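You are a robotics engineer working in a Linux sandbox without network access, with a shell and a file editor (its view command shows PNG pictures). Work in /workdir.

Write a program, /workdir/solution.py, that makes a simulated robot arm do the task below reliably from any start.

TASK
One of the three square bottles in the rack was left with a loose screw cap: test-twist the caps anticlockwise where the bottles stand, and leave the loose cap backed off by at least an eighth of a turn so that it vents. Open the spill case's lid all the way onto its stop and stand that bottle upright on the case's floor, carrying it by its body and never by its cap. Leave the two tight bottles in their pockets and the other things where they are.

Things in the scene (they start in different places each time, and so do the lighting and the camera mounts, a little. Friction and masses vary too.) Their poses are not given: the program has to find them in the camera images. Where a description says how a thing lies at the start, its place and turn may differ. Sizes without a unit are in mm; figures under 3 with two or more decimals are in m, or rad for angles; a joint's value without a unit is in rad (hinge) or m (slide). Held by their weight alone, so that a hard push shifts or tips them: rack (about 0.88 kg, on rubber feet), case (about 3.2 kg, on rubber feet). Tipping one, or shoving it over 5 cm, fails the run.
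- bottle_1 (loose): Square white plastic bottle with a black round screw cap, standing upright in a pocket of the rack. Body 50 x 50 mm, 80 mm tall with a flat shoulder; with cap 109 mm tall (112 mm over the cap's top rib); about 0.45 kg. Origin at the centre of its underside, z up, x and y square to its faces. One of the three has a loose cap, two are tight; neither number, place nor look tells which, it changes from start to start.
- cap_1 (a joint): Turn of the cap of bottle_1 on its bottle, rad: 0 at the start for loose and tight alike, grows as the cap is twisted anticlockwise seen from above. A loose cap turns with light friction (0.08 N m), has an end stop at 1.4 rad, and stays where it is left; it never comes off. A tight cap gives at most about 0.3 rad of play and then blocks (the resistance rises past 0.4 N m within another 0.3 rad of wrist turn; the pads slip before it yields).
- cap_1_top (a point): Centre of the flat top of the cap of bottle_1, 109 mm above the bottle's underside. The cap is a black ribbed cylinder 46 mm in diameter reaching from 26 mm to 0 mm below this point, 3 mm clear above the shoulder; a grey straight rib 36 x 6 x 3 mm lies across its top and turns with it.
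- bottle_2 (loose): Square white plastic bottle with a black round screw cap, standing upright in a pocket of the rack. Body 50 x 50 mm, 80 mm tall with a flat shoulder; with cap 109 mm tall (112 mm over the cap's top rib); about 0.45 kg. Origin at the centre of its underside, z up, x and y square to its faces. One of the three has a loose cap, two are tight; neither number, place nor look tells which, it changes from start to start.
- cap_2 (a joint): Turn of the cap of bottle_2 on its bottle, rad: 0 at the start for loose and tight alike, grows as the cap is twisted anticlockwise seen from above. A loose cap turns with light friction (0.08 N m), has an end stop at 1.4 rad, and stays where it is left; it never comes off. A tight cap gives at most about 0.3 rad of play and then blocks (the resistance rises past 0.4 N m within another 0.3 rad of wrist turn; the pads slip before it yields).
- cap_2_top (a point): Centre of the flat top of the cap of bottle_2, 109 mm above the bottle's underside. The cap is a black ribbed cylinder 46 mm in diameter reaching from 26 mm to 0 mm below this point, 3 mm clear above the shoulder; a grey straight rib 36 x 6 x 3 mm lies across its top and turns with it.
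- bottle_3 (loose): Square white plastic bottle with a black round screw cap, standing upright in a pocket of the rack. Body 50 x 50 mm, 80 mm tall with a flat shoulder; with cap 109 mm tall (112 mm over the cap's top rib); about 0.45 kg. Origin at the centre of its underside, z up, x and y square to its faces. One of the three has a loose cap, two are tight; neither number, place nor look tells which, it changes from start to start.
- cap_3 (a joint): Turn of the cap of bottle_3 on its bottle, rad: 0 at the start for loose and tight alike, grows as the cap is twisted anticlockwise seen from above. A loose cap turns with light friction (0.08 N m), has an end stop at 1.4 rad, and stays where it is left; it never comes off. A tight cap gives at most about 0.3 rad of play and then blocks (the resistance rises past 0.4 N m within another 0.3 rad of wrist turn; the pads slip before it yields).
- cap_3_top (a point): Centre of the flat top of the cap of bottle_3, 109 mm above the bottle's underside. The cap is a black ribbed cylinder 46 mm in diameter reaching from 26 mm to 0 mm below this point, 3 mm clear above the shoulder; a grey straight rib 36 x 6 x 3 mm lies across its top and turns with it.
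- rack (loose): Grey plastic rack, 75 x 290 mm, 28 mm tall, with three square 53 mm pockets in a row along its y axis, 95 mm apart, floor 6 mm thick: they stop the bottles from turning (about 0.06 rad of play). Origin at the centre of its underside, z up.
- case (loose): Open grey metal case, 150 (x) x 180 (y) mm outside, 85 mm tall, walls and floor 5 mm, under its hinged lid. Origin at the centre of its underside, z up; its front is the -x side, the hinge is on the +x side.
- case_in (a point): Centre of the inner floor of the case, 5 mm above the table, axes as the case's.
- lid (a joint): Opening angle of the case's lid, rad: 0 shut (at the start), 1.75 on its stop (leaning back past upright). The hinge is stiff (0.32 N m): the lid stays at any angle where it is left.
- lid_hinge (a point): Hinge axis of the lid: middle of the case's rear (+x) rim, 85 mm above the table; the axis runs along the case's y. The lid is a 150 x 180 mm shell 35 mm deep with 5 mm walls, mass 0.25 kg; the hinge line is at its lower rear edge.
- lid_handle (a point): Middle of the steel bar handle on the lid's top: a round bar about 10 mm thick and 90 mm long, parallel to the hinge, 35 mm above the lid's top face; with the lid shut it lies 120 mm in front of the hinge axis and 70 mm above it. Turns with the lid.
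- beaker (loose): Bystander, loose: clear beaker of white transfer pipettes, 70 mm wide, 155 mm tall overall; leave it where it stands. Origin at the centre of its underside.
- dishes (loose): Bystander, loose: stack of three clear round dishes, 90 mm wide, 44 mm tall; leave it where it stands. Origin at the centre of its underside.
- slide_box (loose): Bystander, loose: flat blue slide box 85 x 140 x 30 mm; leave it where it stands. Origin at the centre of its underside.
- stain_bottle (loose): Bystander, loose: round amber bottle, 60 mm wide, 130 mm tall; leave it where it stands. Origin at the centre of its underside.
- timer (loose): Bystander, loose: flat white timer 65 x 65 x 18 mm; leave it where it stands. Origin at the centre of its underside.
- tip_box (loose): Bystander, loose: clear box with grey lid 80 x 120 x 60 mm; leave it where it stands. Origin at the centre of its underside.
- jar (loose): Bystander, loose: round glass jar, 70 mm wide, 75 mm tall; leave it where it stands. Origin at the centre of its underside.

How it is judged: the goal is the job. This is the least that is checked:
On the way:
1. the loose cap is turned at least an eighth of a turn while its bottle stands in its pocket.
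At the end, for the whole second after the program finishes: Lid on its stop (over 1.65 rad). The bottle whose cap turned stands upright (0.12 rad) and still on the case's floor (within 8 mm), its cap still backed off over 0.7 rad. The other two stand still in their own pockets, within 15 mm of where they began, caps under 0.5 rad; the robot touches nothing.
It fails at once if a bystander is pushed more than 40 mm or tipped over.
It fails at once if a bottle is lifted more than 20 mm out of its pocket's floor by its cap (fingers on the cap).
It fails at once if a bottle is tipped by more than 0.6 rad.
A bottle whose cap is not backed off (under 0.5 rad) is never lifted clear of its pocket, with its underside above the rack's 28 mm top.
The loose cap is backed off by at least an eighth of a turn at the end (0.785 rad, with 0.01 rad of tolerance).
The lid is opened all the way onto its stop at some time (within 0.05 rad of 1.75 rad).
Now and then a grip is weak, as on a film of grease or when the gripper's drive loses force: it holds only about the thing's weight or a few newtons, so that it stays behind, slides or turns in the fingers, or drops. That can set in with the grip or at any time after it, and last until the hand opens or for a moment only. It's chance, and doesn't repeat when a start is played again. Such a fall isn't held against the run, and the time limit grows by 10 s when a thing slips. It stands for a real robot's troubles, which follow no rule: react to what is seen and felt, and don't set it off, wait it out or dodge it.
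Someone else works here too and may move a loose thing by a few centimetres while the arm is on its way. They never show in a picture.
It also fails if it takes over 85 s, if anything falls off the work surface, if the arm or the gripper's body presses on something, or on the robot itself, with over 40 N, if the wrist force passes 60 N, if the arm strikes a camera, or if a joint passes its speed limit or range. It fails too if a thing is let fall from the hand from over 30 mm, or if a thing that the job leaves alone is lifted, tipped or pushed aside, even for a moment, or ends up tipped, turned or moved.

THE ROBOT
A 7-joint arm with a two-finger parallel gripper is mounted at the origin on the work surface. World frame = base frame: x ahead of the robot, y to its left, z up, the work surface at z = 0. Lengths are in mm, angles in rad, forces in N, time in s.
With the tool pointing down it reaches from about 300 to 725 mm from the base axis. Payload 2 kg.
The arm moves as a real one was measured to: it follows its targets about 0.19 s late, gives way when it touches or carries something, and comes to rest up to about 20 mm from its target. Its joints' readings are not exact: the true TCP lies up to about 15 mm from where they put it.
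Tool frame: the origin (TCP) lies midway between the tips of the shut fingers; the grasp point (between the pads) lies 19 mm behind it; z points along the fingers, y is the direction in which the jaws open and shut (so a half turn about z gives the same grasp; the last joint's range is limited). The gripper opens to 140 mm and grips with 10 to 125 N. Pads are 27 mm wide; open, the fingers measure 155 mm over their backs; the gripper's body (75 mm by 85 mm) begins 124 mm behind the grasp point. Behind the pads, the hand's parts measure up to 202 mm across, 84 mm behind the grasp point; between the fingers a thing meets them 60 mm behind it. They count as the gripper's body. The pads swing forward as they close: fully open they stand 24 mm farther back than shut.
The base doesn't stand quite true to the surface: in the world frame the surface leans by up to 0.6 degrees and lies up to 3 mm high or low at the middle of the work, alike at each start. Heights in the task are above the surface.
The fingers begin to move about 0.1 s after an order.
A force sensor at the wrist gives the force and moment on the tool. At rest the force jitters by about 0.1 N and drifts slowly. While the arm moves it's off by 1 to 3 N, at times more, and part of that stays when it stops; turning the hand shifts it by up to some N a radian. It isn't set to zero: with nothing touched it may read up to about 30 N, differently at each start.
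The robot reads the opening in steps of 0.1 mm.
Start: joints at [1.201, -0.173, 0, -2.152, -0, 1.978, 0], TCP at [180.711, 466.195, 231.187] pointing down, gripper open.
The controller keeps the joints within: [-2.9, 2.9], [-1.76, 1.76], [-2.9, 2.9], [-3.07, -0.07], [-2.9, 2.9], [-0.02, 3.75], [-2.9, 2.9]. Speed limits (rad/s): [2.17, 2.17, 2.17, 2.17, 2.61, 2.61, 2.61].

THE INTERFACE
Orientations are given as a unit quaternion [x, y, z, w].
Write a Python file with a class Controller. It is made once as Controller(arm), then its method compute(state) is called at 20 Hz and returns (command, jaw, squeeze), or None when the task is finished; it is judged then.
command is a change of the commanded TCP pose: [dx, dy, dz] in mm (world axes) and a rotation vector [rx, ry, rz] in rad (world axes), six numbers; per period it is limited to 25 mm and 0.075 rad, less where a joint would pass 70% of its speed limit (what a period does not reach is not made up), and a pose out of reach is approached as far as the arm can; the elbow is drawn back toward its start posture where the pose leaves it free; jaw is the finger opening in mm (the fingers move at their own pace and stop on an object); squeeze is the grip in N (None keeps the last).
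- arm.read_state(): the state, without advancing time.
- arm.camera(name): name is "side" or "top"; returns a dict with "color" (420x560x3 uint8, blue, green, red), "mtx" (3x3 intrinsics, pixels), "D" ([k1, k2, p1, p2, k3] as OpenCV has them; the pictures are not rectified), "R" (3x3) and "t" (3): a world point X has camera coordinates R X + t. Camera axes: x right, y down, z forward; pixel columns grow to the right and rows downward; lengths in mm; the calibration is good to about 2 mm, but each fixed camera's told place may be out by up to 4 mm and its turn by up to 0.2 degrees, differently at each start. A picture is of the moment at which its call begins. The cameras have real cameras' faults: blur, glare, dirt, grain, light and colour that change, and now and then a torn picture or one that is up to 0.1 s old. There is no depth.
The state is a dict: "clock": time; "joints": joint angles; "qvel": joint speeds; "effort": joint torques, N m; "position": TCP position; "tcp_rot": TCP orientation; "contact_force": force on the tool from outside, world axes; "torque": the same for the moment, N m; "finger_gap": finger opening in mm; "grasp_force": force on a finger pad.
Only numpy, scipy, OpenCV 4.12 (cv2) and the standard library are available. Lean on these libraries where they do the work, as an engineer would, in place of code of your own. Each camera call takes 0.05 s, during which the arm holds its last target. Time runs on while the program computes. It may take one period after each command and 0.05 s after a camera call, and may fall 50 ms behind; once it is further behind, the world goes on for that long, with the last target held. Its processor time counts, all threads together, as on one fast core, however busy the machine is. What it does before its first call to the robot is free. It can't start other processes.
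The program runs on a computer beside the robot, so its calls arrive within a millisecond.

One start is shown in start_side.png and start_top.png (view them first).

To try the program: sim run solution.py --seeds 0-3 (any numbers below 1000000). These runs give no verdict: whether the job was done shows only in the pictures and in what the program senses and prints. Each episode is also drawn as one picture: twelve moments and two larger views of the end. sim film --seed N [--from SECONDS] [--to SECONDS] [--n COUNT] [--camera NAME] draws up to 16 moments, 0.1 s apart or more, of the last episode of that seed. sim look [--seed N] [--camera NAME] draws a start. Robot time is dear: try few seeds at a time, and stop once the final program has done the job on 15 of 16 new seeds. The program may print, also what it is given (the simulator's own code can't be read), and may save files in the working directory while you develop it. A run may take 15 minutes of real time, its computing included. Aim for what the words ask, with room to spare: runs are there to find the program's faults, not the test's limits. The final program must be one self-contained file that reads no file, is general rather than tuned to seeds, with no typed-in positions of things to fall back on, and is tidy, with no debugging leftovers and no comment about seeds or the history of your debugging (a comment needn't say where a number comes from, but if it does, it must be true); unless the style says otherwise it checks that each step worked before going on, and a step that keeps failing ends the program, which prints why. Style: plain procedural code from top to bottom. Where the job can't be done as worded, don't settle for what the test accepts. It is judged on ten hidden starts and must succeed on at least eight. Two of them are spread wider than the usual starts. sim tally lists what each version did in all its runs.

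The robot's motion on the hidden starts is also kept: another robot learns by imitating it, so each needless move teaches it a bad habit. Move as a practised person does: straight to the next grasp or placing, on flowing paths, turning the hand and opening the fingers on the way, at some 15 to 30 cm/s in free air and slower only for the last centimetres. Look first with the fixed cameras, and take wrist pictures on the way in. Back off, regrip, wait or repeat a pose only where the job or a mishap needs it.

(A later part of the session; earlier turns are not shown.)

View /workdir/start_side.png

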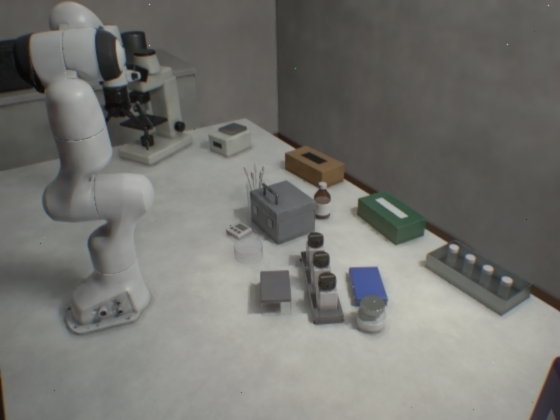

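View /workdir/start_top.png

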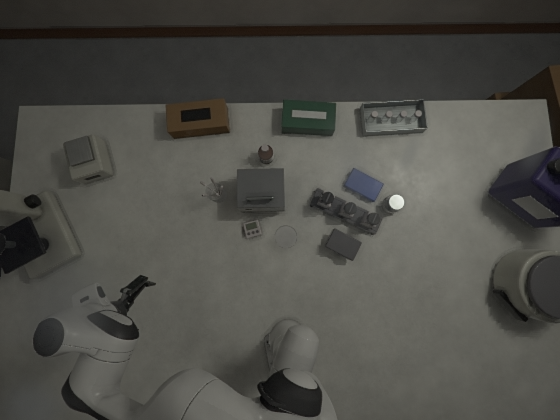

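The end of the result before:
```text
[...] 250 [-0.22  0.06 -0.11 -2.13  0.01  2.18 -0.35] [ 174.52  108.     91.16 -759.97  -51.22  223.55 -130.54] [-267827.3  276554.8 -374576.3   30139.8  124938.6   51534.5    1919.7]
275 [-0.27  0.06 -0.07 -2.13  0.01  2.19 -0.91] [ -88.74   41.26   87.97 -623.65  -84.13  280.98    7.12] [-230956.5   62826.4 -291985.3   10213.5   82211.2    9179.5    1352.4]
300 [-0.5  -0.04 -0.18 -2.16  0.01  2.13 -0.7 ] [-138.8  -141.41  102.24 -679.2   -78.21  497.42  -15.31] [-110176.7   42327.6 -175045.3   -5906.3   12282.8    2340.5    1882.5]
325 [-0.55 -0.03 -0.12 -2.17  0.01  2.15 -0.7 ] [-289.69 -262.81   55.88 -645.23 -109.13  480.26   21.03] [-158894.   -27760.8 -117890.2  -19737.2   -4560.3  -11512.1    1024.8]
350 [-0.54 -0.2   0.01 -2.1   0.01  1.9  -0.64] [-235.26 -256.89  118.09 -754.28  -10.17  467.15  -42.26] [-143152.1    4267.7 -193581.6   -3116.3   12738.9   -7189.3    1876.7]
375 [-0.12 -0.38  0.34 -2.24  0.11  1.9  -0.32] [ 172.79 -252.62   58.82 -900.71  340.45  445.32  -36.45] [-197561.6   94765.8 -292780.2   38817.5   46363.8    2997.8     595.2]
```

```bash
cd /workdir; python3 - <<'E'
s=open('dev/model.py').read()
s=s.replace("@(q0-qd)\n","@((q0-qd)*[0,0,1,0,0,0,0])\n").replace("qd=qd+Ji@(","qd=qd+J.T@np.linalg.inv(J@J.T+4e-4*np.eye(6))@(")
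s=s.replace("(.02,.04,.08,.15)","(.03,.04,.05,.06)")
s=s.replace("res.append(np.c_[","res.append((qm[3]<-.95)*np.c_[")
open('dev/model.py','w').write(s)
E
time OMP_NUM_THREADS=1 python3 dev/model.py
```

```text
0.03 [5.6047 7.5733 5.9578 1.6192 2.6538 2.3476 0.2343]
0.04 [5.5929 7.5786 5.9547 1.5751 2.6994 2.3443 0.1821]
0.05 [5.5836 7.6058 5.9411 1.5813 2.742  2.3429 0.3233]
0.06 [5.5759 7.6389 5.9248 1.6017 2.7793 2.3426 0.4611]
[[103.8857  29.5004  90.384    1.29   155.9542  62.6635   6.3614]
 [ 17.5296   5.5416  13.6328   1.0184  25.064    6.9647   0.8275]
 [  0.4534   0.7385   0.9353   0.4224   2.1264   2.0286   0.5195]] [205.9713  23.2514  17.3441   3.6452   0.061    0.0581] [ 0.9191  0.8792 -0.719  -0.9222  0.1738  1.7944 -0.0517]
[1.2056 1.1935 0.8278 0.7385 0.6816 0.3651 0.1081] [3.3982 2.8828 4.0893 1.856  1.6462 0.8962 0.2887]
[2.8735 1.6153 4.9391 0.8271 0.8756 0.3683 0.1468] [8.8774 4.2968 9.1261 2.8474 4.0575 0.8852 0.4121]

real	0m44.789s
user	0m44.505s
sys	0m0.190s
```

```bash
cd /workdir; sed -i 's/\[700,200,280\]/[670,200,220]/; s/\[700,200,340\]/[670,200,270]/' dev/exp2.py; sim run dev/exp2.py --seeds 19 | head -2; mv data/e_*.pkl data/e19.pkl
sed -i 's/400,15,37,2,.1,.03\]/400,15,37,2,.1,.06]/; s/(.03,.04,.05,.06)/(.036,)/; s/max_nfev=20/max_nfev=30/; s/X\*3\]/X*np.r_[[3]*27,[30]*7]]/' dev/model.py
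cat >> dev/model.py <<'E'
    r=np.concatenate([sim(P[None],d)[0] for d in data]);plot(np.arange(len(r))*.05,[(str(i),8,[r[:,i]]) for i in range(6)],'/workdir/pics/x.png')
E
OMP_NUM_THREADS=1 python3 dev/model.py
```

```text
seed 19: ran (20.7 s)
  peaks (forces smoothed over 0.04 s; joint_speed as a share of its limit): {'wrist_N': 1.57, 'joint_speed': 0.4}
0.036 [4.6333 4.7309 2.0422 1.8218 2.4572 1.3043 0.1166]
[[130.049   52.3331 161.0589  12.6676  94.1371  46.6202  10.0527]
 [ 19.5769  10.6799  26.6526   4.7117  12.1837   5.7145   1.3927]
 [  1.2385   0.995    0.8671   0.7975   2.0928   1.3923   0.3393]] [213.6128   4.6311  15.4339   0.7279   0.0933   0.0587] [ 0.077   0.7334  0.0187 -0.3622  0.6563  0.5848 -0.0381]
[0.6846 0.5259 0.8141 0.3867 0.4413 0.2555 0.1047] [2.2046 1.615  2.725  1.2885 1.3765 0.986  0.1925]
[1.2924 0.9182 1.4051 0.6438 0.6643 0.3354 0.1024] [3.436  2.8541 3.898  1.3656 1.8703 1.1477 0.3662]
```

```bash
cd /workdir; cp data/P.npy data/P_a.npy
sed -i 's/Mm=M+P\[:,25,None,None\]\*I/Mm=M*P[:,34,None,None]+P[:,25,None,None]*I/; s/+\[1\]\*7,float/+[1]*8,float/; s/\[\[3\]\*27,\[30\]\*7\]/[[1.5]*27,[20]*7,5]/' dev/model.py
sed 's/P0=np.array(\[40.*\]+\[1\]\*8/P0=np.array([130,130,130,70,60,40,12,20,20,20,11,9,6,1.7,1.2,1.6,1,1.5,1.2,1,.3,20,1,2,.1,.1,.06]+[1]*8/; s#data/P.npy#data/P_b.npy#' dev/model.py > dev/model_b.py
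sed 's/P0=np.array(\[40.*\]+\[1\]\*8/P0=np.array([60,45,70,25,35,25,10,9,8,10,5,5,3,1.4,.8,1,.7,.9,.8,.8,.35,300,8,37,1.5,.1,.06]+[1]*8/; s#data/P.npy#data/P_c.npy#' dev/model.py > dev/model_c.py
export OMP_NUM_THREADS=1; python3 dev/model_b.py > /tmp/b & python3 dev/model_c.py > /tmp/c & python3 dev/model.py > /tmp/a; wait; cat /tmp/a /tmp/b /tmp/c
```

```text
0.036 [4.6333 4.7309 2.0422 1.8218 2.4572 1.3043 0.1166]
[[31.4322 14.965  53.218   4.8633 46.7787 14.9623 17.1701]
 [ 4.4947  2.8434  8.9297  1.6523  5.1273  1.7884  2.2179]
 [ 0.263   0.2886  0.288   0.2368  0.9121  0.4218  0.4215]] [54.5949  0.8331  2.2308  0.1206  0.0748  0.0723] [ 0.1144  0.2041 -0.0975 -0.1064  0.288   0.1934 -0.0715 -0.8169]
[0.6449 0.5216 0.7289 0.3244 0.3628 0.3687 0.1073] [2.103  1.8136 2.7066 0.9968 1.4416 1.2341 0.1739]
[0.9879 0.8788 1.2693 0.6634 0.5285 0.5244 0.0987] [2.3245 3.3426 3.4918 1.3943 1.7254 1.2053 0.3473]
0.036 [5.1962 6.2917 5.1223 1.4081 2.5998 1.0086 0.1213]
[[37.4133 17.7647 67.9659  5.794  55.6945 17.7794 24.4503]
 [ 5.2798  3.3514 11.2528  1.9706  6.1937  2.1143  3.1555]
 [ 0.3101  0.3415  0.3583  0.2801  1.0675  0.4992  0.5808]] [64.345   0.634   2.5848  0.0795  0.0888  0.0735] [ 0.1147  0.2413 -0.0945 -0.1249  0.3342  0.2282 -0.0973 -0.788 ]
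[0.6569 0.5436 0.7185 0.3346 0.3609 0.3789 0.1073] [2.0952 1.9035 2.7197 1.0507 1.4347 1.1835 0.1812]
[0.973  0.8878 1.2522 0.671  0.5369 0.5347 0.0987] [2.2707 3.431  3.471  1.4672 1.7647 1.2454 0.3519]
0.036 [2.9002 1.9249 1.5035 0.7734 1.4931 0.6701 0.1018]
[[34.0302 16.2204 58.525   5.2994 50.0284 16.2404 19.4291]
 [ 4.8494  3.0738  9.7745  1.7966  5.4821  1.9333  2.5046]
 [ 0.2832  0.3123  0.314   0.257   0.9747  0.4579  0.4735]] [59.2523  0.8287  2.4244  0.1169  0.0804  0.0728] [ 0.1161  0.2212 -0.0949 -0.1155  0.3074  0.2098 -0.08   -0.8023]
[0.6499 0.5265 0.7248 0.3299 0.3635 0.3723 0.1073] [2.0926 1.8451 2.6972 1.0166 1.4373 1.2283 0.1738]
[0.9876 0.8789 1.2628 0.6646 0.5289 0.5273 0.0988] [2.3206 3.3418 3.4771 1.4045 1.7337 1.2169 0.3498]
```

```bash
cd /workdir; cat > dev/hands.py <<'E'
import sys,pickle; sys.path.insert(0,'/workdir')
from solution import *
np.set_printoptions(precision=1,suppress=True,linewidth=200)
log,pics=pickle.load(open(f'/workdir/data/r{sys.argv[1]}.pkl','rb'))
tiles=[]
for n,st,c in pics[4:]:
    if n!='side': continue
    l=min(log,key=lambda l:abs(l['st']['clock']-st['clock']))
    v=make_view([c]);th=SimpleNamespace(sight=unit(st['position']-v.eye),votes=0.,offset=np.zeros(3))
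    follow_hand(th,v,st);r=unit(np.cross(th.sight,UP))
    print('%.2f'%st['clock'],st['position'],'%.0f'%st['finger_gap'],'uv %.0f %.0f sc %.2f'%(th.offset@r,th.offset@np.cross(r,th.sight),th.votes.max()),[x[1] for x in l['things'].values()],[x[0] for x in l['things'].values()])
    u=project(v,st['position']+25*UP).round()
    im=cv2.resize(cv2.normalize(cv2.getRectSubPix(c['color'],(51,51),tuple(u)),None,0,255,32),None,fx=4,fy=4,interpolation=cv2.INTER_CUBIC)
    for p in project(v,visible_edges(on_fingers(FINGER,st),v.eye,on_fingers([FINGER_LINKS],st))[0]+th.offset): cv2.circle(im,tuple(((p-u+25.5)*4-.5).round().astype(int)),1,(0,0,255),-1)
    tiles.append(im)
tiles+=[tiles[0]*0]*(-len(tiles)%8)
cv2.imwrite('/workdir/pics/x.png',np.vstack([np.hstack(tiles[i:i+8]) for i in range(0,len(tiles),8)]))
E
sed -i '3a def project(v,X):\n    a=(X-v.eye)@v.KR.T; return a[...,:2]/a[...,2:]' dev/hands.py; python3 dev/hands.py 19 | sed 's/array//g'
```

View /workdir/pics/x.png

```text
1.75 [337.4 268.8 205.3] 44 uv -9 -2 sc 1.43 [([-8.7,  0.3, -1.5]), ([-0.4, -2.6,  0. ])] [([466.6, 175.9,   0. ]), ([ 559.4, -145.8,   -0.4])]
1.90 [358.5 241.4 200.3] 44 uv -8 -2 sc 1.47 [([-8.7,  0.3, -1.5]), ([-0.4, -2.6,  0. ])] [([466.6, 175.9,   0. ]), ([ 559.4, -145.8,   -0.4])]
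2.05 [377.8 217.9 196.6] 44 uv -9 -2 sc 1.47 [([-8.7,  0.3, -1.5]), ([-0.4, -2.6,  0. ])] [([466.6, 175.9,   0. ]), ([ 559.4, -145.8,   -0.4])]
2.20 [397.8 195.9 192.8] 44 uv -8 -1 sc 1.47 [([-8.5,  0.7, -0.7]), ([-0.4, -2.6,  0. ])] [([466.6, 175.9,   0. ]), ([ 559.4, -145.8,   -0.4])]
2.35 [416.5 179.3 190.9] 44 uv -9 -2 sc 1.50 [([-9.4,  1.1, -0.7]), ([-0.4, -2.6,  0. ])] [([466.6, 175.9,   0. ]), ([ 559.4, -145.8,   -0.4])]
2.50 [428.5 172.  186.4] 44 uv -8 -1 sc 1.49 [([-9.2,  1.6,  0.2]), ([-0.4, -2.6,  0. ])] [([466.6, 175.9,   0. ]), ([ 559.4, -145.8,   -0.4])]
2.65 [434.3 170.6 175.3] 44 uv -9 -1 sc 1.43 [([-9.2,  1.6,  0.2]), ([-0.4, -2.6,  0. ])] [([466.6, 175.9,   0. ]), ([ 559.4, -145.8,   -0.4])]
2.80 [438.7 170.9 161.8] 44 uv -8 -1 sc 1.42 [([-9.2,  1.6,  0.2]), ([-0.4, -2.6,  0. ])] [([466.6, 175.9,   0. ]), ([ 559.4, -145.8,   -0.4])]
7.70 [641.  175.  184.2] 20 uv -10 22 sc 0.58 [([-9.2,  1.6,  0.2]), ([-0.4, -2.6,  0. ])] [([466.6, 175.9,   0. ]), ([ 559.4, -145.8,   -0.4])]
9.60 [612.7  36.7 265.7] 22 uv -8 -0 sc 0.92 [([-9.2,  1.6,  0.2]), ([-7.8,  2.9,  0.3])] [([466.6, 175.9,   0. ]), ([ 559.4, -145.8,   -0.4])]
9.75 [605.3  16.3 268.2] 22 uv -7 -1 sc 0.98 [([-9.2,  1.6,  0.2]), ([-7.8,  2.9,  0.3])] [([466.6, 175.9,   0. ]), ([ 559.4, -145.8,   -0.4])]
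9.90 [601.   -0.  266.8] 22 uv -6 -1 sc 1.09 [([-9.2,  1.6,  0.2]), ([-7. ,  2.3,  0.3])] [([466.6, 175.9,   0. ]), ([ 559.4, -145.8,   -0.4])]
10.05 [599.3 -17.9 264.6] 22 uv -6 -2 sc 1.19 [([-9.2,  1.6,  0.2]), ([-7.3,  1.8, -0.6])] [([466.6, 175.9,   0. ]), ([ 559.4, -145.8,   -0.4])]
10.20 [598.1 -38.1 263.9] 22 uv -6 -0 sc 1.26 [([-9.2,  1.6,  0.2]), ([-6.1,  1.7,  0.3])] [([466.6, 175.9,   0. ]), ([ 559.4, -145.8,   -0.4])]
10.35 [596.7 -54.2 262.4] 22 uv -6 -1 sc 1.34 [([-9.2,  1.6,  0.2]), ([-6.1,  1.7,  0.3])] [([466.6, 175.9,   0. ]), ([ 559.4, -145.8,   -0.4])]
10.50 [597.2 -61.7 257.4] 22 uv -7 0 sc 1.39 [([-9.2,  1.6,  0.2]), ([-7. ,  2.3,  0.3])] [([466.6, 175.9,   0. ]), ([ 559.4, -145.8,   -0.4])]
10.65 [601.2 -63.8 239.3] 22 uv -7 -2 sc 1.47 [([-9.2,  1.6,  0.2]), ([-7. ,  2.3,  0.3])] [([466.6, 175.9,   0. ]), ([ 559.4, -145.8,   -0.4])]
10.80 [603.8 -64.  205.4] 57 uv -7 -1 sc 1.61 [([-9.2,  1.6,  0.2]), ([-7. ,  2.3,  0.3])] [([466.6, 175.9,   0. ]), ([ 559.4, -145.8,   -0.4])]
10.95 [603.9 -63.8 166.5] 72 uv -7 -1 sc 1.55 [([-9.2,  1.6,  0.2]), ([-7. ,  2.3,  0.3])] [([466.6, 175.9,   0. ]), ([ 559.4, -145.8,   -0.4])]
11.10 [602.1 -63.8 135.5] 72 uv -7 0 sc 1.45 [([-9.2,  1.6,  0.2]), ([-7. ,  2.3,  0.3])] [([466.6, 175.9,   0. ]), ([ 559.4, -145.8,   -0.4])]
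11.25 [600.6 -63.9 118.9] 72 uv -8 -0 sc 1.34 [([-9.2,  1.6,  0.2]), ([-7. ,  2.3,  0.3])] [([466.6, 175.9,   0. ]), ([ 559.4, -145.8,   -0.4])]
14.30 [609.3 -57.9 119.8] 72 uv -8 0 sc 1.13 [([-9.2,  1.6,  0.2]), ([-6.6,  2.7,  1.1])] [([466.6, 175.9,   0. ]), ([ 559.4, -145.8,   -0.4])]
14.45 [604.  -70.2 138. ] 72 uv -8 -1 sc 1.14 [([-9.2,  1.6,  0.2]), ([-7. ,  2.3,  0.3])] [([466.6, 175.9,   0. ]), ([ 559.4, -145.8,   -0.4])]
14.60 [594.7 -99.  146.5] 72 uv -6 -0 sc 1.16 [([-9.2,  1.6,  0.2]), ([-6.6,  2.7,  1.1])] [([466.6, 175.9,   0. ]), ([ 559.4, -145.8,   -0.4])]
14.75 [ 580.3 -134.5  144.7] 72 uv -6 1 sc 1.17 [([-9.2,  1.6,  0.2]), ([-6.6,  2.7,  1.1])] [([466.6, 175.9,   0. ]), ([ 559.4, -145.8,   -0.4])]
14.90 [ 564.2 -155.8  136.7] 72 uv -6 1 sc 0.97 [([-9.2,  1.6,  0.2]), ([-6.6,  2.7,  1.1])] [([466.6, 175.9,   0. ]), ([ 559.4, -145.8,   -0.4])]
15.05 [ 555.8 -157.4  125. ] 72 uv -6 -4 sc 0.93 [([-9.2,  1.6,  0.2]), ([-5.8,  2.2,  1.1])] [([466.6, 175.9,   0. ]), ([ 559.4, -145.8,   -0.4])]
18.40 [ 571.4 -149.4  120.1] 72 uv -7 3 sc 0.93 [([-9.2,  1.6,  0.2]), ([-5.8,  2.2,  1.1])] [([466.6, 175.9,   0. ]), ([ 559.4, -145.8,   -0.4])]
18.55 [ 566.2 -158.9  136.2] 72 uv -7 2 sc 0.89 [([-9.2,  1.6,  0.2]), ([-6.6,  2.7,  1.1])] [([466.6, 175.9,   0. ]), ([ 559.4, -145.8,   -0.4])]
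18.70 [ 555.5 -186.4  143.6] 72 uv -7 0 sc 0.79 [([-9.2,  1.6,  0.2]), ([-6.6,  2.7,  1.1])] [([466.6, 175.9,   0. ]), ([ 559.4, -145.8,   -0.4])]
18.85 [ 541.4 -221.1  143.5] 72 uv -3 4 sc 0.83 [([-9.2,  1.6,  0.2]), ([-5.2,  3.1,  2.7])] [([466.6, 175.9,   0. ]), ([ 559.4, -145.8,   -0.4])]
19.00 [ 526.5 -241.3  138.3] 72 uv -2 22 sc 0.64 [([-9.2,  1.6,  0.2]), ([-4.4,  2.5,  2.7])] [([466.6, 175.9,   0. ]), ([ 559.4, -145.8,   -0.4])]
19.15 [ 518.9 -241.9  128.3] 72 uv -18 -18 sc 0.83 [([-9.2,  1.6,  0.2]), ([-4.4,  2.5,  2.7])] [([466.6, 175.9,   0. ]), ([ 559.4, -145.8,   -0.4])]
28.10 [478.3  50.2 171. ] 48 uv -7 22 sc 0.52 [([-9.2,  1.6,  0.2]), ([-4.4,  2.5,  2.7])] [([466.6, 175.9,   0. ]), ([ 559.4, -145.8,   -0.4])]
28.25 [473.2  84.8 168.2] 48 uv -6 22 sc 0.67 [([-8.3,  1.1,  0.2]), ([-4.4,  2.5,  2.7])] [([466.6, 175.9,   0. ]), ([ 559.4, -145.8,   -0.4])]
28.40 [468.6 114.4 167.5] 48 uv -4 22 sc 0.77 [([-3.8, 10.9, 19.4]), ([-4.4,  2.5,  2.7])] [([466.6, 175.9,   0. ]), ([ 559.4, -145.8,   -0.4])]
28.55 [463.5 140.5 165.3] 48 uv -7 22 sc 0.81 [([-2.7, 11. , 20.3]), ([-4.4,  2.5,  2.7])] [([466.6, 175.9,   0. ]), ([ 559.4, -145.8,   -0.4])]
28.70 [460.5 160.3 161.9] 48 uv -8 22 sc 0.84 [([-3.6, 11.4, 20.3]), ([-4.4,  2.5,  2.7])] [([466.6, 175.9,   0. ]), ([ 559.4, -145.8,   -0.4])]
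28.85 [461.5 169.5 152.5] 48 uv -8 22 sc 0.88 [([-3.6, 11.4, 20.3]), ([-4.4,  2.5,  2.7])] [([466.6, 175.9,   0. ]), ([ 559.4, -145.8,   -0.4])]
29.00 [464.2 171.  135.2] 48 uv -8 22 sc 0.88 [([-3.6, 11.4, 20.3]), ([-4.4,  2.5,  2.7])] [([466.6, 175.9,   0. ]), ([ 559.4, -145.8,   -0.4])]
29.15 [465.2 170.4 113.9] 48 uv -6 22 sc 0.84 [([-2.7, 11. , 20.3]), ([-4.4,  2.5,  2.7])] [([466.6, 175.9,   0. ]), ([ 559.4, -145.8,   -0.4])]
29.30 [464.7 169.1  91.4] 48 uv -6 22 sc 0.74 [([-2.7, 11. , 20.3]), ([-4.4,  2.5,  2.7])] [([466.6, 175.9,   0. ]), ([ 559.4, -145.8,   -0.4])]
29.45 [463.  167.1  69.9] 48 uv -6 22 sc 0.68 [([-2.7, 11. , 20.3]), ([-4.4,  2.5,  2.7])] [([466.6, 175.9,   0. ]), ([ 559.4, -145.8,   -0.4])]
32.15 [465.7 167.5 164.8] 70 uv -8 -2 sc 1.51 [([-2.7, 11. , 20.3]), ([-4.4,  2.5,  2.7])] [([466.6, 175.9,   0. ]), ([ 559.4, -145.8,   -0.4])]
```

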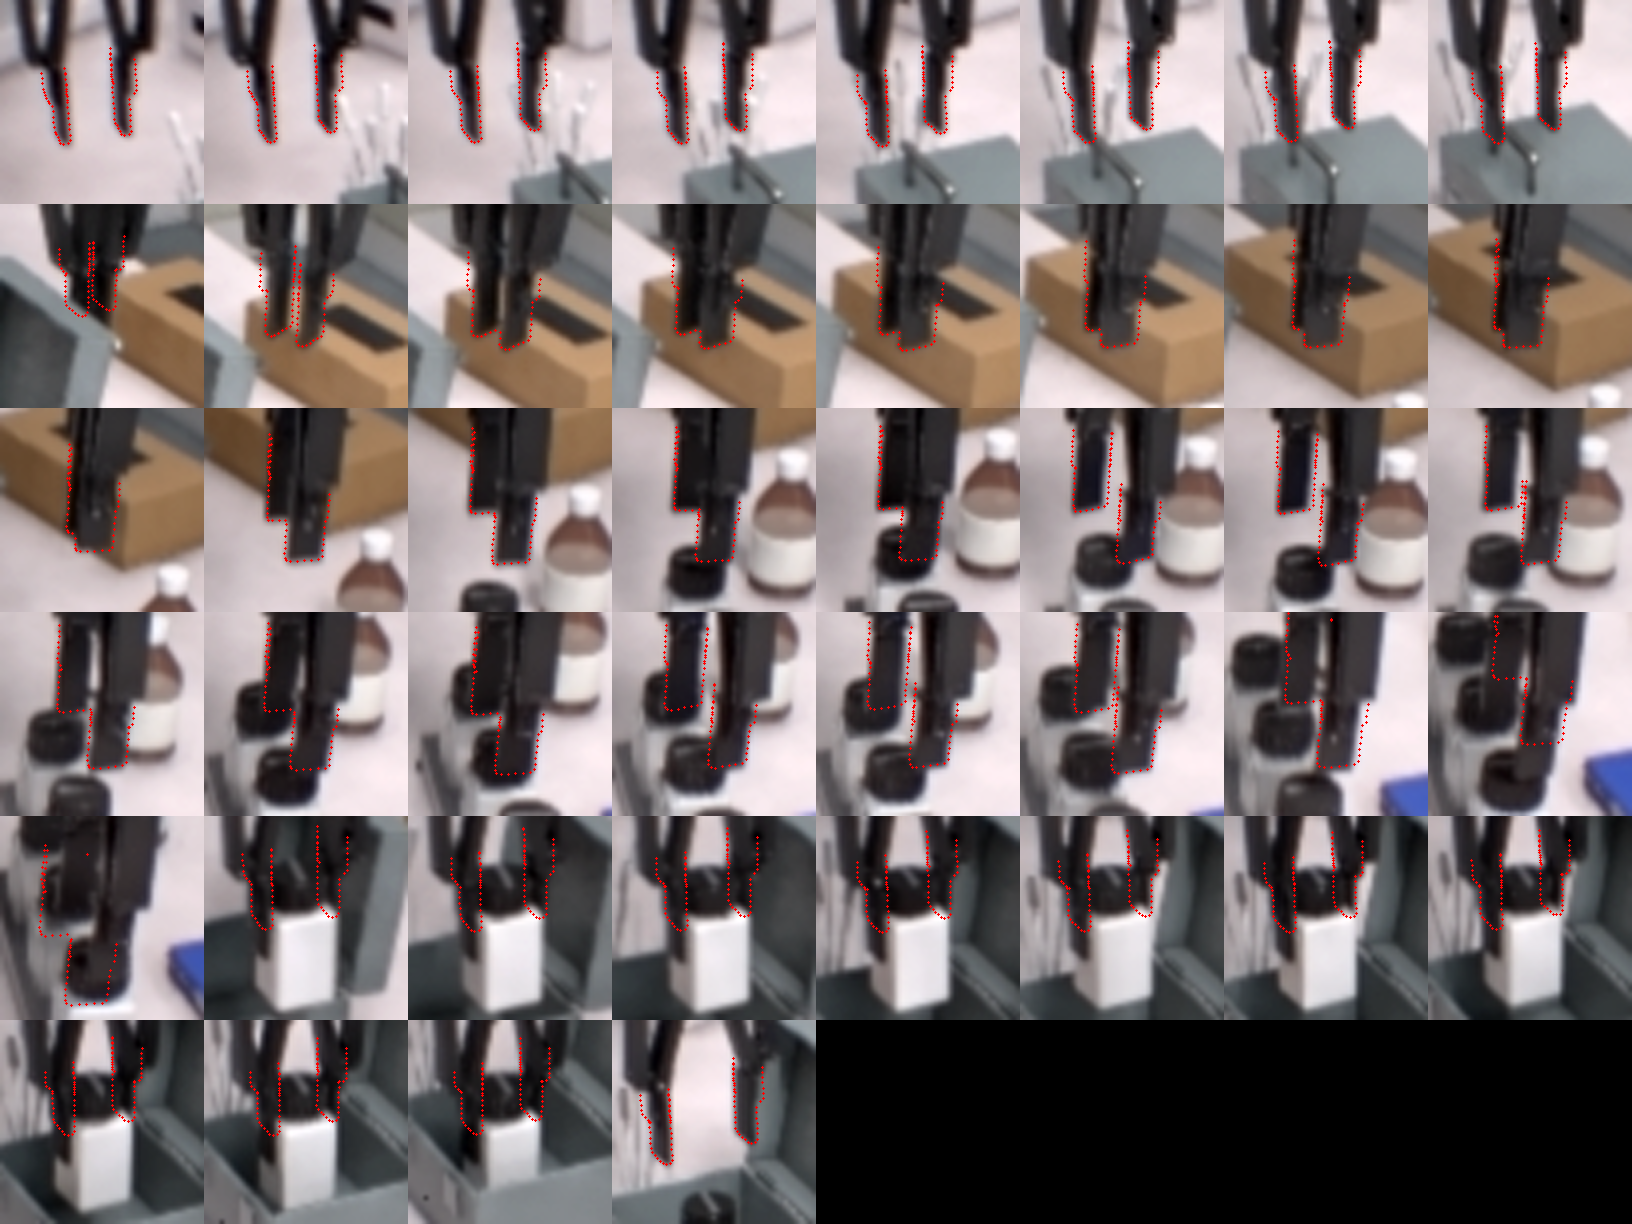

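```bash
cd /workdir; python3 - <<'E'
s=open('solution.py').read()
a=s.index('def survey(')
head=s[:a]
head=head.replace('''REACH = 750.0
HOVER_Z = CAP_TOP + 22
CAP_GRIP_Z = CAP_TOP - 21
BODY_GRIP_Z = 49.0
''','''CAP_STOP = 1.4

# Heights of the fingertips above the surface.
CAP_GRIP_Z = 94.0
BODY_GRIP_Z = 52.0
OVER_CAPS_Z = 135.0
CARRY_Z = 180.0
OVER_LID_Z = 246.0

# The arm: link geometry (a, d, quarter turns of twist), and joint behaviour fitted to moves in free air.
REACH = 725.0
LINKS = ((0, 333, 0), (0, 0, -1), (0, 316, 1), (82.5, 0, 1), (-82.5, 384, -1), (0, 0, 1), (88, 0, 1))
JOINT_STIFFNESS = np.array([31.0, 15.0, 53.0, 4.9, 47.0, 15.0, 17.0])
JOINT_DAMPING = np.array([4.5, 2.8, 8.9, 1.65, 5.1, 1.8, 2.2])
JOINT_FRICTION = np.array([0.24, 0.26, 0.26, 0.21, 0.82, 0.38, 0.38])
TOOL_STIFFNESS = np.repeat([55e-6, 0.83], 3)
TOOL_DAMPING = np.repeat([2.2e-6, 0.12], 3)
ELBOW_RETURN = 0.72
SENSOR_TO_PADS = 0.24  # m
''').replace('LID_STOP = 1.75\n\nCAP','LID_STOP = 1.75\nCAP').replace('BODY_WIDTH = 50.0\n','BODY_WIDTH = 50.0\nBAR_WIDTH = 10.0\n').replace('np.arange(310 + cell / 2, REACH, cell)','np.arange(310 + cell / 2, 750, cell)')
open('solution.py','w').write(head+'''def make_thing(shape, pose, side):
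    score, pose = search(sights_of(shape, pose, [side]), pose, grid(5, 0.5), [0.0])
    return SimpleNamespace(shape=shape, pose=pose, score=score, last_seen=pose)


def survey(robot):
    """Find the case and the rack. The rack, seen by both cameras, also shows how far the two disagree."""
    views = top, side = [make_view([robot.arm.camera(name) for _ in range(2)]) for name in ("top", "side")]
    guess = find("rack", RACK, views, 220, (-0.56, 0.56))
    from_top, from_side = (refine(sights_of(RACK, guess, [view]), guess, 21)[1] for view in views)
    robot.offset = np.r_[from_side[:2] - from_top[:2], 0.0]
    top.eye = top.eye + robot.offset
    guess = find("case", case_shape(0), views, 110, (0.0,))
    return [make_thing(shape, refine(sights_of(shape, pose, views), pose, 3)[1], side)
            for shape, pose in ((case_shape(0), guess), (RACK, from_side))]


def side_view(robot):
    return make_view([robot.arm.camera("side")])


def was_moved(thing, view):
    """Whether two pictures running have shown the thing in a new place; if so, its pose is updated."""
    sights = sights_of(thing.shape, thing.pose, [view])
    here, _ = search(sights, thing.pose, grid(1, 1), [0.0])
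    before, thing.last_seen = thing.last_seen, thing.pose
    if here > 0.8 * thing.score:
        return False
    _, guess = search(sights, thing.pose, grid(64, 8), np.arange(-3, 4) * 0.1, coarse=True)
    score, pose = refine(sights, guess, 9)
    if score < max(here + 0.2, 0.6 * thing.score):
        return False
    thing.last_seen = pose
    if np.linalg.norm(pose[:2] - before[:2]) < 4:
        thing.pose = pose
    return thing.pose is pose


def see_fingers(robot, view, state):
    """Update how far, across the line of sight, the fingers are from where the joints' readings put them."""
    robot.sight = unit(state["position"] - view.eye)
    right = unit(np.cross(robot.sight, UP))
    shifts = grid(24, 1) @ [right, np.cross(right, robot.sight), robot.sight]
    edges = visible_edges(on_fingers(FINGER, state), view.eye, on_fingers([FINGER_LINKS], state))
    robot.votes = 0.8 * robot.votes + np.maximum(match(view, edges, shifts), 0) ** 2
    if robot.votes.max() > 1.5:
        robot.offset = shifts[robot.votes.argmax()] + robot.sight * (robot.offset @ robot.sight)


def see_lid(case, view, about):
    """The lid's angle, near the one given; the case's shape is brought up to date with it."""
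    angles = np.clip(about + np.arange(-6, 7) * 0.05, 0, LID_STOP)
    lids = [sights_of([moved(LID, turn_y(a), HINGE)], case.pose, [view], [CASE_BODY]) for a in angles]
    angle = angles[np.argmax([search(lid, case.pose, grid(0, 1), [0.0])[0] for lid in lids])]
    case.shape = case_shape(angle)
    case.score, _ = search(sights_of(case.shape, case.pose, [view]), case.pose, grid(1, 1), [0.0])
    return angle


# ---------------------------------------------------------------- driving the arm

def hand_rotation(pose):
    return Rotation.from_euler("zxy", [-pose[5], np.pi + pose[3], pose[4]])


def read_pose(state, near_turn):
    upright = Rotation.from_matrix(Rotation.from_quat(state["tcp_rot"]).as_matrix() * [1, -1, -1])
    turn, roll, pitch = upright.as_euler("zxy")
    return np.r_[state["position"], roll, pitch, near_turn + (turn - near_turn + np.pi) % (2 * np.pi) - np.pi]


def make_robot(arm):
    """point runs along the path towards goal; sent is the arm's target; offset is seen less read position."""
    state = arm.read_state()
    pose = read_pose(state, 0.0)
    return SimpleNamespace(arm=arm, state=state, pose=pose, goal=pose.copy(), strokes=[], point=pose,
                           ticked_at=state["clock"] - PERIOD, trim=np.zeros(6), sliding=np.zeros(7), sent=pose,
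                           jaw=state["finger_gap"], squeeze=20.0, offset=np.zeros(3), sight=UP, votes=0.0)


def jacobian(state):
    frame, origin, columns = np.eye(3), np.zeros(3), []
    for (a, d, twist), angle in zip(LINKS, state["joints"]):
        origin = origin + a * frame[:, 0]
        frame = frame @ cv2.Rodrigues(np.array([twist * QUARTER, 0.0, 0.0]))[0] @ turn_z(angle)
        origin = origin + d * frame[:, 2]
        columns.append(np.r_[np.cross(frame[:, 2], state["position"] - origin), frame[:, 2]])
    return np.transpose(columns)


def lead(robot, velocity):
    """How far the target must run ahead of the hand to overcome the joints' damping and friction."""
    J = jacobian(robot.state)
    inverse = np.linalg.pinv(J)
    rates = inverse @ velocity - (np.eye(7) - inverse @ J)[:, 2] * ELBOW_RETURN * robot.state["joints"][2]
    robot.sliding = np.clip(robot.sliding + rates * PERIOD / 0.002, -1, 1)
    drag = (np.diag(JOINT_DAMPING) + J.T * TOOL_DAMPING @ J) @ rates + JOINT_FRICTION * robot.sliding
    return J @ np.linalg.solve(np.diag(JOINT_STIFFNESS) + J.T * TOOL_STIFFNESS @ J, drag)


def sense(robot):
    robot.state = robot.arm.read_state()
    robot.pose = read_pose(robot.state, robot.pose[5])
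    return robot.state["clock"]


def path_at(robot, times):
    points = np.tile(robot.goal, (len(times), 1))
    for s in robot.strokes:
        points -= np.outer(1 + np.cos(np.pi * np.clip((times - s.start) / s.time, 0, 1)), s.change) / 2
    return points


def tick(robot, free=True):
    """One control period along the path. In free air, what the hand strays from it is trimmed out."""
    now = sense(robot)
    robot.strokes = [s for s in robot.strokes if s.start + s.time > now + PERIOD]
    point = path_at(robot, np.array([now + PERIOD]))[0]
    velocity = (point - robot.point) / max(now - robot.ticked_at, PERIOD)
    robot.point, robot.ticked_at = point, now
    if free:
        limit = np.repeat([25.0, 0.06], 3)
        correction = np.clip(2.5 * (point - 0.1 * velocity - robot.pose), -limit, limit)
        robot.trim = np.clip(robot.trim + correction * PERIOD, -limit, limit)
        velocity = velocity + correction
    change = point + robot.trim + lead(robot, velocity) - robot.sent
    change[:3] /= max(1.0, np.linalg.norm(change[:3]) / 24.5)
    change[3:] /= max(1.0, np.linalg.norm(change[3:]) / 0.07)
    spin = (hand_rotation(robot.sent + change) * hand_rotation(robot.sent).inv()).as_rotvec()
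    robot.sent = robot.sent + change
    yield np.r_[change[:3], spin], robot.jaw, robot.squeeze
    sense(robot)


def wait(robot, seconds, free=True):
    for _ in range(round(seconds / PERIOD)):
        yield from tick(robot, free)


def stroke(robot, change, time=None):
    """Add a smooth stroke to the path, starting now. Strokes that overlap blend into one sweep."""
    change = np.r_[change, np.zeros(6 - len(change))]
    time = time or 0.3 + max(np.linalg.norm(change[:3]) / 210, np.linalg.norm(change[3:]) / 0.85)
    robot.strokes.append(SimpleNamespace(change=change, start=sense(robot), time=time))
    robot.goal = robot.goal + change
    return robot.strokes[-1]


def halt(robot):
    """Drop the rest of the path and stay where the hand is."""
    robot.strokes, robot.goal, robot.point = [], robot.pose.copy(), robot.pose


def settle(robot):
    for _ in range(12):
        if np.all(np.abs(robot.goal - robot.pose) < [1.5, 1.5, 2.5, 0.02, 0.02, 0.03]):
            return
        yield from tick(robot)


def upward_force(robot):
    return robot.state["contact_force"][2]


def side_force(robot):
    """Level force on the pads, from the wrist's moment, which is far steadier than its force reading."""
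    return np.cross(UP, robot.state["torque"]) / SENSOR_TO_PADS


# ---------------------------------------------------------------- reaching and gripping

def aim(robot, thing, point, turn):
    """The upright hand pose that brings the fingertips to a point of a thing."""
    return np.r_[to_world(thing.pose, point) - robot.offset, 0.0, 0.0, thing.pose[2] + turn]


def lid_distance(case, points):
    """Level distance of points from the open lid."""
    local = (points - to_world(case.pose, [108, 0, 0])) @ turn_z(case.pose[2])
    return np.linalg.norm(np.maximum(np.abs(local[..., :2]) - [30, 90], 0), axis=-1)


def plan_arch(robot, target, clear_z, open_case=None, carrying=False):
    """Rise, cross over and come down on the target, each stroke starting as early as the clearances allow.

    An empty hand passes over the lid of the open case; a bottle is carried round it.
    """
    start = robot.goal.copy()

    def floor(points):
        heights = np.full(len(points), clear_z)
        if open_case:
            heights[lid_distance(open_case, points[:, :3] + robot.offset) < (55 if carrying else 80)] = OVER_LID_Z
        funnels = [end[2] + 8 * np.maximum(np.linalg.norm(points[:, :2] - end[:2], axis=1) - 2, 0)
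                   for end in (start, target)]
        return np.min([heights - robot.offset[2], *funnels], axis=0)

    def delay_until_clear(new):
        for _ in range(60):
            points = path_at(robot, robot.state["clock"] + np.arange(0, 6, PERIOD))
            if np.all(points[:, 2] > floor(points) - 1):
                return
            new.start += PERIOD

    rise = (clear_z - robot.offset[2] if carrying else floor(np.linspace(start, target, 50)).max()) - start[2]
    if rise > 0:
        stroke(robot, (rise + 6) * UP, 0.35 + rise / 170)
    crossing = (target - start) * [1, 1, 0, 1, 1, 1]
    if carrying and floor(np.linspace(start, target, 50)).max() > robot.goal[2]:
        back = np.r_[turn_z(open_case.pose[2])[:, 0], 0, 0, 0]
        delay_until_clear(stroke(robot, back * (crossing @ back)))
        crossing -= back * (crossing @ back)
    delay_until_clear(stroke(robot, crossing))
    delay_until_clear(stroke(robot, target - robot.goal, 0.45 + abs(target[2] - robot.goal[2]) / 150))


def reach(robot, thing, point, turn, jaw, clear_z, open_case=None):
    """Bring the open fingers down on a point of a thing, watching both on the way.

    Returns whether they got there without meeting anything.
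    """
    plan_arch(robot, aim(robot, thing, point, turn), clear_z, open_case)
    start, looked_at = robot.pose, 0.0
    forces = [upward_force(robot)]
    while robot.strokes:
        yield from tick(robot)
        forces.append(upward_force(robot))
        if min(forces[-2:]) - np.median(forces) > 7:
            halt(robot)
            stroke(robot, 30 * UP)
            yield from wait(robot, 0.45, free=False)
            return False
        to_go = np.linalg.norm(robot.goal[:2] - robot.pose[:2])
        if jaw < robot.jaw or np.linalg.norm(robot.pose[:2] - start[:2]) > min(25, to_go - 10):
            robot.jaw = jaw
        if to_go < 150 and robot.pose[2] > robot.goal[2] + 22 and robot.state["clock"] > looked_at + 0.14:
            looked_at, state = robot.state["clock"], robot.state
            view = side_view(robot)
            if was_moved(thing, view):
                halt(robot)
                plan_arch(robot, aim(robot, thing, point, turn), clear_z, open_case)
            if robot.pose[2] > max(OVER_CAPS_Z + 25, robot.goal[2] + 35):
                see_fingers(robot, view, state)
            change = aim(robot, thing, point, turn) - robot.goal
            if np.abs(change).max() > 0.5:
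                stroke(robot, change)
    yield from settle(robot)
    return True


def holding(robot, width):
    return -2.2 < robot.state["finger_gap"] - width < 3 and robot.state["grasp_force"] > 0.5


def grip(robot, width, squeeze, least_gap):
    """Close on a thing, giving way to whichever finger touches first. Returns whether it is held."""
    jaws = turn_z(robot.pose[5])[:, 1]
    robot.squeeze = squeeze
    forces = [side_force(robot)] * 2
    while robot.jaw > width - 2 and robot.state["finger_gap"] > width + 2.5:
        robot.jaw -= 3.0
        yield from tick(robot)
        forces.append(side_force(robot))
        push = (forces[-1] - forces[-3]) @ jaws
        if robot.state["grasp_force"] > 0.05 and abs(push) > 0.2:
            off_centre = np.sign(push) * (robot.state["finger_gap"] + 1.5 - width) / 2
            miss = off_centre + (robot.pose - robot.goal)[:3] @ jaws
            # The camera is least sure along its line of sight, so the miss is mostly put down to that.
            doubt = jaws + (12 * robot.sight * (robot.sight @ jaws) if abs(robot.sight @ jaws) > 0.55 else 0)
            shift = doubt * miss / (doubt @ jaws)
            print(f"touch {robot.state['clock']:.1f} w{width} off {off_centre:.1f} miss {miss:.1f}", (robot.offset - shift).round(1))  #DBG
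            robot.offset = robot.offset - shift
            robot.jaw = robot.state["finger_gap"] - 3
            stroke(robot, shift, 0.15 + abs(miss) / 40)
            break
    while robot.jaw > width + 3:
        robot.jaw -= 3.0
        yield from tick(robot)
    robot.jaw = least_gap
    for _ in range(12):
        yield from tick(robot, free=False)
        if robot.state["grasp_force"] > 0.7 * squeeze and not robot.strokes:
            return holding(robot, width)
    return False


def let_go(robot, jaw):
    robot.jaw = jaw
    for _ in range(20):
        yield from tick(robot, free=False)
        if robot.state["finger_gap"] > jaw - 6:
            return
    raise StepFailed("the fingers do not open")


# ---------------------------------------------------------------- the lid

def swing_lid(robot, case, point, angle, end, gripping):
    """Follow a point of the lid along its arc. Returns the angle reached and whether the stop was felt."""
    frame = turn_z(case.pose[2])
    angles = np.linspace(0, LID_STOP + 0.3, 100)
    travels = [on_lid(point, a)[0] - on_lid(point, angle)[0] for a in angles]
    start, unloaded = robot.pose, side_force(robot)
    reached, speed, felt_stop = angle, 0.0, False
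    while angle < end + 0.3 and not felt_stop and (end == LID_STOP or reached < end):
        if gripping and not holding(robot, BAR_WIDTH):
            break
        speed = min(speed + 0.15, 1.2, max(0.27, 3.0 * (end - 0.06 - reached)))
        step = on_lid(point, angle + speed * PERIOD) - on_lid(point, angle)
        rolling = gripping * BAR_WIDTH / 2 * speed * PERIOD * UP
        robot.goal[:3] += frame @ step + rolling
        angle += speed * PERIOD
        yield from tick(robot, free=False)
        reached = np.interp((robot.pose - start)[:3] @ frame[:, 0], travels, angles)
        felt_stop = reached > LID_STOP - 0.1 and (unloaded - side_force(robot)) @ frame[:, 0] > 5.5
    halt(robot)
    print(f"swing {robot.state['clock']:.1f} {reached:.3f} {angle:.3f} {felt_stop}")  #DBG
    return reached, felt_stop


def pull_lid(robot, case, angle):
    """Swing the lid by its handle: onto the stop if that is within reach, else far enough to be pushed."""
    in_reach = np.linalg.norm(to_world(case.pose, on_lid(HANDLE, LID_STOP))[:2]) < REACH
    tips = on_lid(HANDLE, angle) - 20 * UP
    felt_stop = False
    if (yield from reach(robot, case, tips, QUARTER, 44, tips[2] + 50)):
        if (yield from grip(robot, BAR_WIDTH, 20, 0)):
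            angle, felt_stop = yield from swing_lid(robot, case, HANDLE, angle, LID_STOP if in_reach else 1.1, True)
        yield from let_go(robot, 22)
    return angle, felt_stop


def push_lid(robot, case, angle):
    """Push the raised lid onto its stop with the back of the shut fingers."""
    run_up = angle - 0.12
    if not (yield from reach(robot, case, on_lid(LID_RIM, run_up) - [18.5, 0, 20], QUARTER, 22, OVER_LID_Z + 3)):
        return angle, False
    reached, felt_stop = yield from swing_lid(robot, case, LID_RIM, run_up, LID_STOP, False)
    stroke(robot, -8 * turn_z(case.pose[2])[:, 0], 0.2)
    yield from wait(robot, 0.2, free=False)
    return reached, felt_stop


def open_lid(robot, case):
    angle = 0.0
    for _ in range(TRIES + 2):
        angle, felt_stop = yield from (pull_lid if angle < 0.95 else push_lid)(robot, case, angle)
        angle = see_lid(case, side_view(robot), angle)
        print(f"lid seen {angle:.2f}")  #DBG
        if felt_stop and angle > LID_STOP - 0.12:
            return
    raise StepFailed("the lid does not open onto its stop")


# ---------------------------------------------------------------- the caps

def wrist_room(thing, point):
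    """The most that the hand can be turned anticlockwise, from the thing's own turn, at a point of it."""
    x, y, _ = to_world(thing.pose, point)
    return np.arctan2(y, x) + 2.7 - thing.pose[2]


def twist(robot, way):
    """Turn the held cap (way 1: anticlockwise). Returns the turn at which it blocked, or None if it did not."""
    start, unloaded = robot.pose[5], robot.state["torque"][2]
    speed, turned, blocked = 0.0, 0.0, False
    while way * (robot.goal[5] - start) < CAP_STOP + 0.4 and holding(robot, CAP_WIDTH) and not blocked:
        speed = min(speed + 0.2, np.interp(turned, [0.3, 0.5, CAP_STOP - 0.35, CAP_STOP - 0.05], [0.6, 1.1, 1.1, 0.45]))
        robot.goal[5] += way * speed * PERIOD
        yield from tick(robot, free=False)
        turned = way * (robot.pose[5] - start)
        blocked = way * (unloaded - robot.state["torque"][2]) > 0.3
    halt(robot)
    print(f"twist {robot.state['clock']:.1f} {turned:.3f} {blocked}")  #DBG
    return turned if blocked else None


def cap_is_loose(robot, rack, case, pocket):
    """Test-twist a cap. A tight one blocks early; a loose one runs on to its end stop and is left there."""
    point = [0, pocket, CAP_GRIP_Z]
    beside_lid = lid_distance(case, to_world(rack.pose, point)) < 88
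    turn = min(0.8 if beside_lid else 0.1, wrist_room(rack, point) - CAP_STOP - 0.4)
    for _ in range(TRIES):
        if not (yield from reach(robot, rack, point, turn, 80 if robot.jaw < CAP_WIDTH else 70, OVER_CAPS_Z, case)):
            continue
        if (yield from grip(robot, CAP_WIDTH, 22, 30)):
            turned = yield from twist(robot, 1)
            if turned is not None and turned < CAP_STOP + 0.17:
                yield from let_go(robot, 70)
                return turned > CAP_STOP - 0.1
            # The pads slipped: screw the cap back down, so that the next test starts from a known place.
            yield from let_go(robot, 56)
            if (yield from grip(robot, CAP_WIDTH, 22, 30)):
                yield from twist(robot, -1)
        yield from let_go(robot, 70)
    raise StepFailed("a cap cannot be gripped well enough to test it")


def vent_loose_cap(robot, rack, case):
    """Returns the pocket of the loose cap. The nearest cap comes first, unless the lid leaves little room there."""
    cramped = lid_distance(case, to_world(rack.pose, [0, POCKETS[0], 0])) < 88
    for pocket in POCKETS[::-1] if cramped else POCKETS:
        if (yield from cap_is_loose(robot, rack, case, pocket)):
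            return pocket
    raise StepFailed("all three caps feel tight")


# ---------------------------------------------------------------- the bottle

def carry(robot, case):
    """Lift the held bottle and stand it in the case. Returns whether it was felt to land there."""
    start, empty = robot.pose, upward_force(robot)
    point = [-8, 0, start[2] + robot.offset[2] + 6]
    turn = QUARTER * np.clip(round((start[5] - case.pose[2]) / QUARTER), 0, 1)
    plan_arch(robot, aim(robot, case, point, turn), CARRY_Z, case, carrying=True)
    looked_at, loads = 0.0, []
    while robot.goal[2] > start[2] - 25 and holding(robot, BODY_WIDTH):
        landing = np.linalg.norm(robot.goal[:3] - robot.point[:3]) < 6
        if landing:
            robot.goal[2] -= 25 * PERIOD
        yield from tick(robot, free=not landing)
        loads.append(empty - upward_force(robot))
        lifted, to_go = robot.pose[2] - start[2], np.linalg.norm(robot.goal[:2] - robot.pose[:2])
        if to_go < 15 and max(loads[-2:]) < (0.5 if landing else -2):
            return lifted < 40
        if lifted > 12 and max(loads[-4:]) < 1.5:
            break
        if to_go < 200 and lifted > 90 and robot.state["clock"] > looked_at + 0.19:
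            looked_at = robot.state["clock"]
            if was_moved(case, side_view(robot)):
                halt(robot)
                plan_arch(robot, aim(robot, case, point, turn), CARRY_Z, case, carrying=True)
    return False


def move_bottle(robot, rack, case, pocket):
    point = [0, pocket, BODY_GRIP_Z]
    turn = QUARTER if wrist_room(rack, point) > QUARTER else 0.0
    for _ in range(TRIES):
        if not (yield from reach(robot, rack, point, turn, 70, OVER_CAPS_Z, case)):
            continue
        # The fingers are not let close as far as the cap's width, so the bottle can never hang by its cap.
        landed = (yield from grip(robot, BODY_WIDTH, 35, CAP_WIDTH + 1)) and (yield from carry(robot, case))
        print(f"carry {robot.state['clock']:.1f} {landed}")  #DBG
        halt(robot)
        yield from let_go(robot, 70)
        if landed:
            yield from wait(robot, stroke(robot, 90 * UP).time)
            return
    raise StepFailed("the bottle cannot be carried to the case")


# ---------------------------------------------------------------- the job

def do_job(robot):
    case, rack = survey(robot)
    yield from open_lid(robot, case)
    pocket = yield from vent_loose_cap(robot, rack, case)
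    yield from move_bottle(robot, rack, case, pocket)


class Controller:
    def __init__(self, arm):
        self.job = do_job(make_robot(arm))

    def compute(self, state):
        try:
            return next(self.job, None)
        except StepFailed as why:
            print("Stopped:", why)
            return None
''')
s=open('solution.py').read()
a,b=s.index('def rack_shape'),s.index('def on_fingers')
s=s[:a]+s[b:]
a,b=s.index('RACK_BODY ='),s.index('FINGER =')
s=s[:a]+'''RACK = [box(0, 0, 75, 290, 0, 28, GREY),
        *(box(0, y, BODY_WIDTH, BODY_WIDTH, 28, 86, WHITE) for y in POCKETS),
        *(cylinder(0, y, CAP_WIDTH, 89, 115, BLACK) for y in POCKETS)]
'''+s[b:]
s=s.replace('CAP_TOP = 115.0\n','')
open('solution.py','w').write(s)
l=open('dev/logger.py').read().replace("rb.path[0][1].copy()","rb.point.copy(),offset=rb.offset.copy()").replace("loc[k].offset.copy()","loc[k].score")
open('dev/logger.py','w').write(l)
E
cat > dev/offline.py <<'E'
import sys; sys.path[:0]=['/workdir/dev','/workdir']
import model as M, numpy as np
from scipy.spatial.transform import Rotation as Ro
src=open('/workdir/solution.py').read()
class Arm:
    def __init__(s,fs):
        s.P=np.load('/workdir/data/P.npy')[None,:-1];s.P[:,14:21]*=fs
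        s.q0=np.array([1.201,-.168,0,-2.152,0,1.9786,0]);s.q=s.q0[None].copy();s.v=np.zeros((1,7));s.fr=s.v.copy();s.qd=s.q0.copy();s.h=np.tile(s.q0,(5,1));s.t=0
        s.p,R,_=M.fk(s.q0);s.R=Ro.from_matrix(R)
    def read_state(s):
        p,R,J=M.fk(s.q[0]);return dict(clock=s.t,position=p,tcp_rot=Ro.from_matrix(R).as_quat(),joints=s.q[0],finger_gap=0)
    def do(s,c):
        s.p=s.p+c[:3];s.R=Ro.from_rotvec(c[3:])*s.R;s.qd=M.ik(s.qd,s.p,s.R,s.q0,.036);s.h=np.vstack([s.h[1:],s.qd])
        s.q,s.v,s.fr=M.step(s.P,s.q,s.v,s.fr,s.h,M.fk(s.q[0])[2]*M.SC[:,None],M.mass(s.q[0]));s.t+=.05
for k,eps,lag in ((2.5,.002,.1),(1.5,.002,.1),(3.5,.002,.1),(2.5,.001,.1),(2.5,.004,.1),(2.5,.002,.09),(2.5,.002,.115)):
  for fs in (1,.8,1.2):
    S={};exec(src.replace('2.5 * (point - 0.1 *',f'{k} * (point - {lag} *').replace('/ 0.002',f'/ {eps}'),S)
    a=Arm(fs);r=S['make_robot'](a);out=[]
    for t in ([450,200,135,0,0,1.57],[600,-60,94,0,0,-.2],[570,-150,94,0,0,-.2],[535,-240,94,0,0,-.2],[535,-240,52,0,0,-.2]):
        S['plan_arch'](r,np.array(t,float),max(135,t[2]+45))
        while r.strokes:
            for c in S['tick'](r): a.do(c[0])
        e=[]
        for c in S['wait'](r,1.0): a.do(c[0]);e.append(np.linalg.norm((r.goal-r.pose)[:3]))
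        out.append([max(e[2:8]),max(e[8:])])
    print(k,eps,lag,fs,np.round(out,1).T.tolist(),round(a.t,1))
E
OMP_NUM_THREADS=1 python3 dev/offline.py
```

```text
2.5 0.002 0.1 1 [[6.0, 12.9, 11.7, 9.7, 12.2], [6.0, 7.7, 5.1, 4.7, 7.5]] 14.2
2.5 0.002 0.1 0.8 [[6.0, 12.5, 11.9, 9.8, 12.4], [7.5, 9.9, 6.7, 6.8, 10.0]] 14.2
2.5 0.002 0.1 1.2 [[6.0, 12.4, 11.5, 10.0, 12.2], [3.4, 5.6, 4.5, 4.5, 4.3]] 14.2
1.5 0.002 0.1 1 [[7.7, 11.2, 11.0, 10.0, 9.8], [3.9, 4.3, 2.5, 2.6, 2.9]] 14.2
1.5 0.002 0.1 0.8 [[8.0, 12.0, 11.7, 10.4, 10.2], [6.5, 7.3, 4.6, 4.2, 6.6]] 14.2
1.5 0.002 0.1 1.2 [[7.5, 10.1, 10.4, 9.7, 9.9], [3.6, 2.7, 2.4, 2.8, 2.9]] 14.2
3.5 0.002 0.1 1 [[3.7, 13.4, 11.4, 8.8, 13.3], [3.9, 7.4, 6.5, 6.4, 7.7]] 14.2
3.5 0.002 0.1 0.8 [[4.0, 12.0, 10.5, 7.6, 12.2], [5.5, 9.2, 7.4, 8.2, 9.3]] 14.2
3.5 0.002 0.1 1.2 [[3.8, 13.6, 11.5, 9.8, 13.3], [2.3, 6.9, 6.5, 5.6, 6.5]] 14.2
2.5 0.001 0.1 1 [[6.2, 12.0, 11.3, 9.6, 12.0], [5.2, 7.3, 5.4, 5.5, 7.2]] 14.2
2.5 0.001 0.1 0.8 [[6.1, 11.2, 10.9, 9.7, 11.7], [7.4, 9.8, 7.8, 8.4, 10.0]] 14.2
2.5 0.001 0.1 1.2 [[6.1, 11.8, 11.3, 9.8, 11.8], [2.7, 5.3, 4.0, 3.9, 4.3]] 14.2
2.5 0.004 0.1 1 [[5.8, 13.8, 12.1, 10.1, 12.2], [5.4, 7.7, 6.0, 5.5, 5.2]] 14.2
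2.5 0.004 0.1 0.8 [[5.4, 13.9, 12.2, 10.0, 12.5], [5.1, 9.3, 6.9, 6.8, 8.1]] 14.2
2.5 0.004 0.1 1.2 [[5.7, 13.0, 12.2, 10.6, 12.0], [3.9, 5.7, 5.9, 5.5, 4.5]] 14.2
2.5 0.002 0.09 1 [[6.8, 13.3, 12.3, 10.2, 12.8], [6.1, 7.4, 4.9, 4.9, 7.3]] 14.2
2.5 0.002 0.09 0.8 [[6.6, 12.9, 12.3, 10.2, 13.0], [8.1, 9.7, 6.6, 6.8, 9.8]] 14.2
2.5 0.002 0.09 1.2 [[6.8, 13.0, 12.1, 10.6, 12.9], [3.4, 5.3, 4.4, 4.6, 3.9]] 14.2
2.5 0.002 0.115 1 [[5.0, 12.0, 10.9, 9.1, 11.1], [4.3, 7.9, 5.3, 4.6, 7.6]] 14.2
2.5 0.002 0.115 0.8 [[5.2, 11.7, 11.2, 9.2, 11.4], [4.8, 10.3, 6.9, 6.5, 10.2]] 14.2
2.5 0.002 0.115 1.2 [[4.9, 11.4, 10.7, 9.2, 11.2], [3.0, 5.9, 4.8, 4.4, 4.7]] 14.2
```

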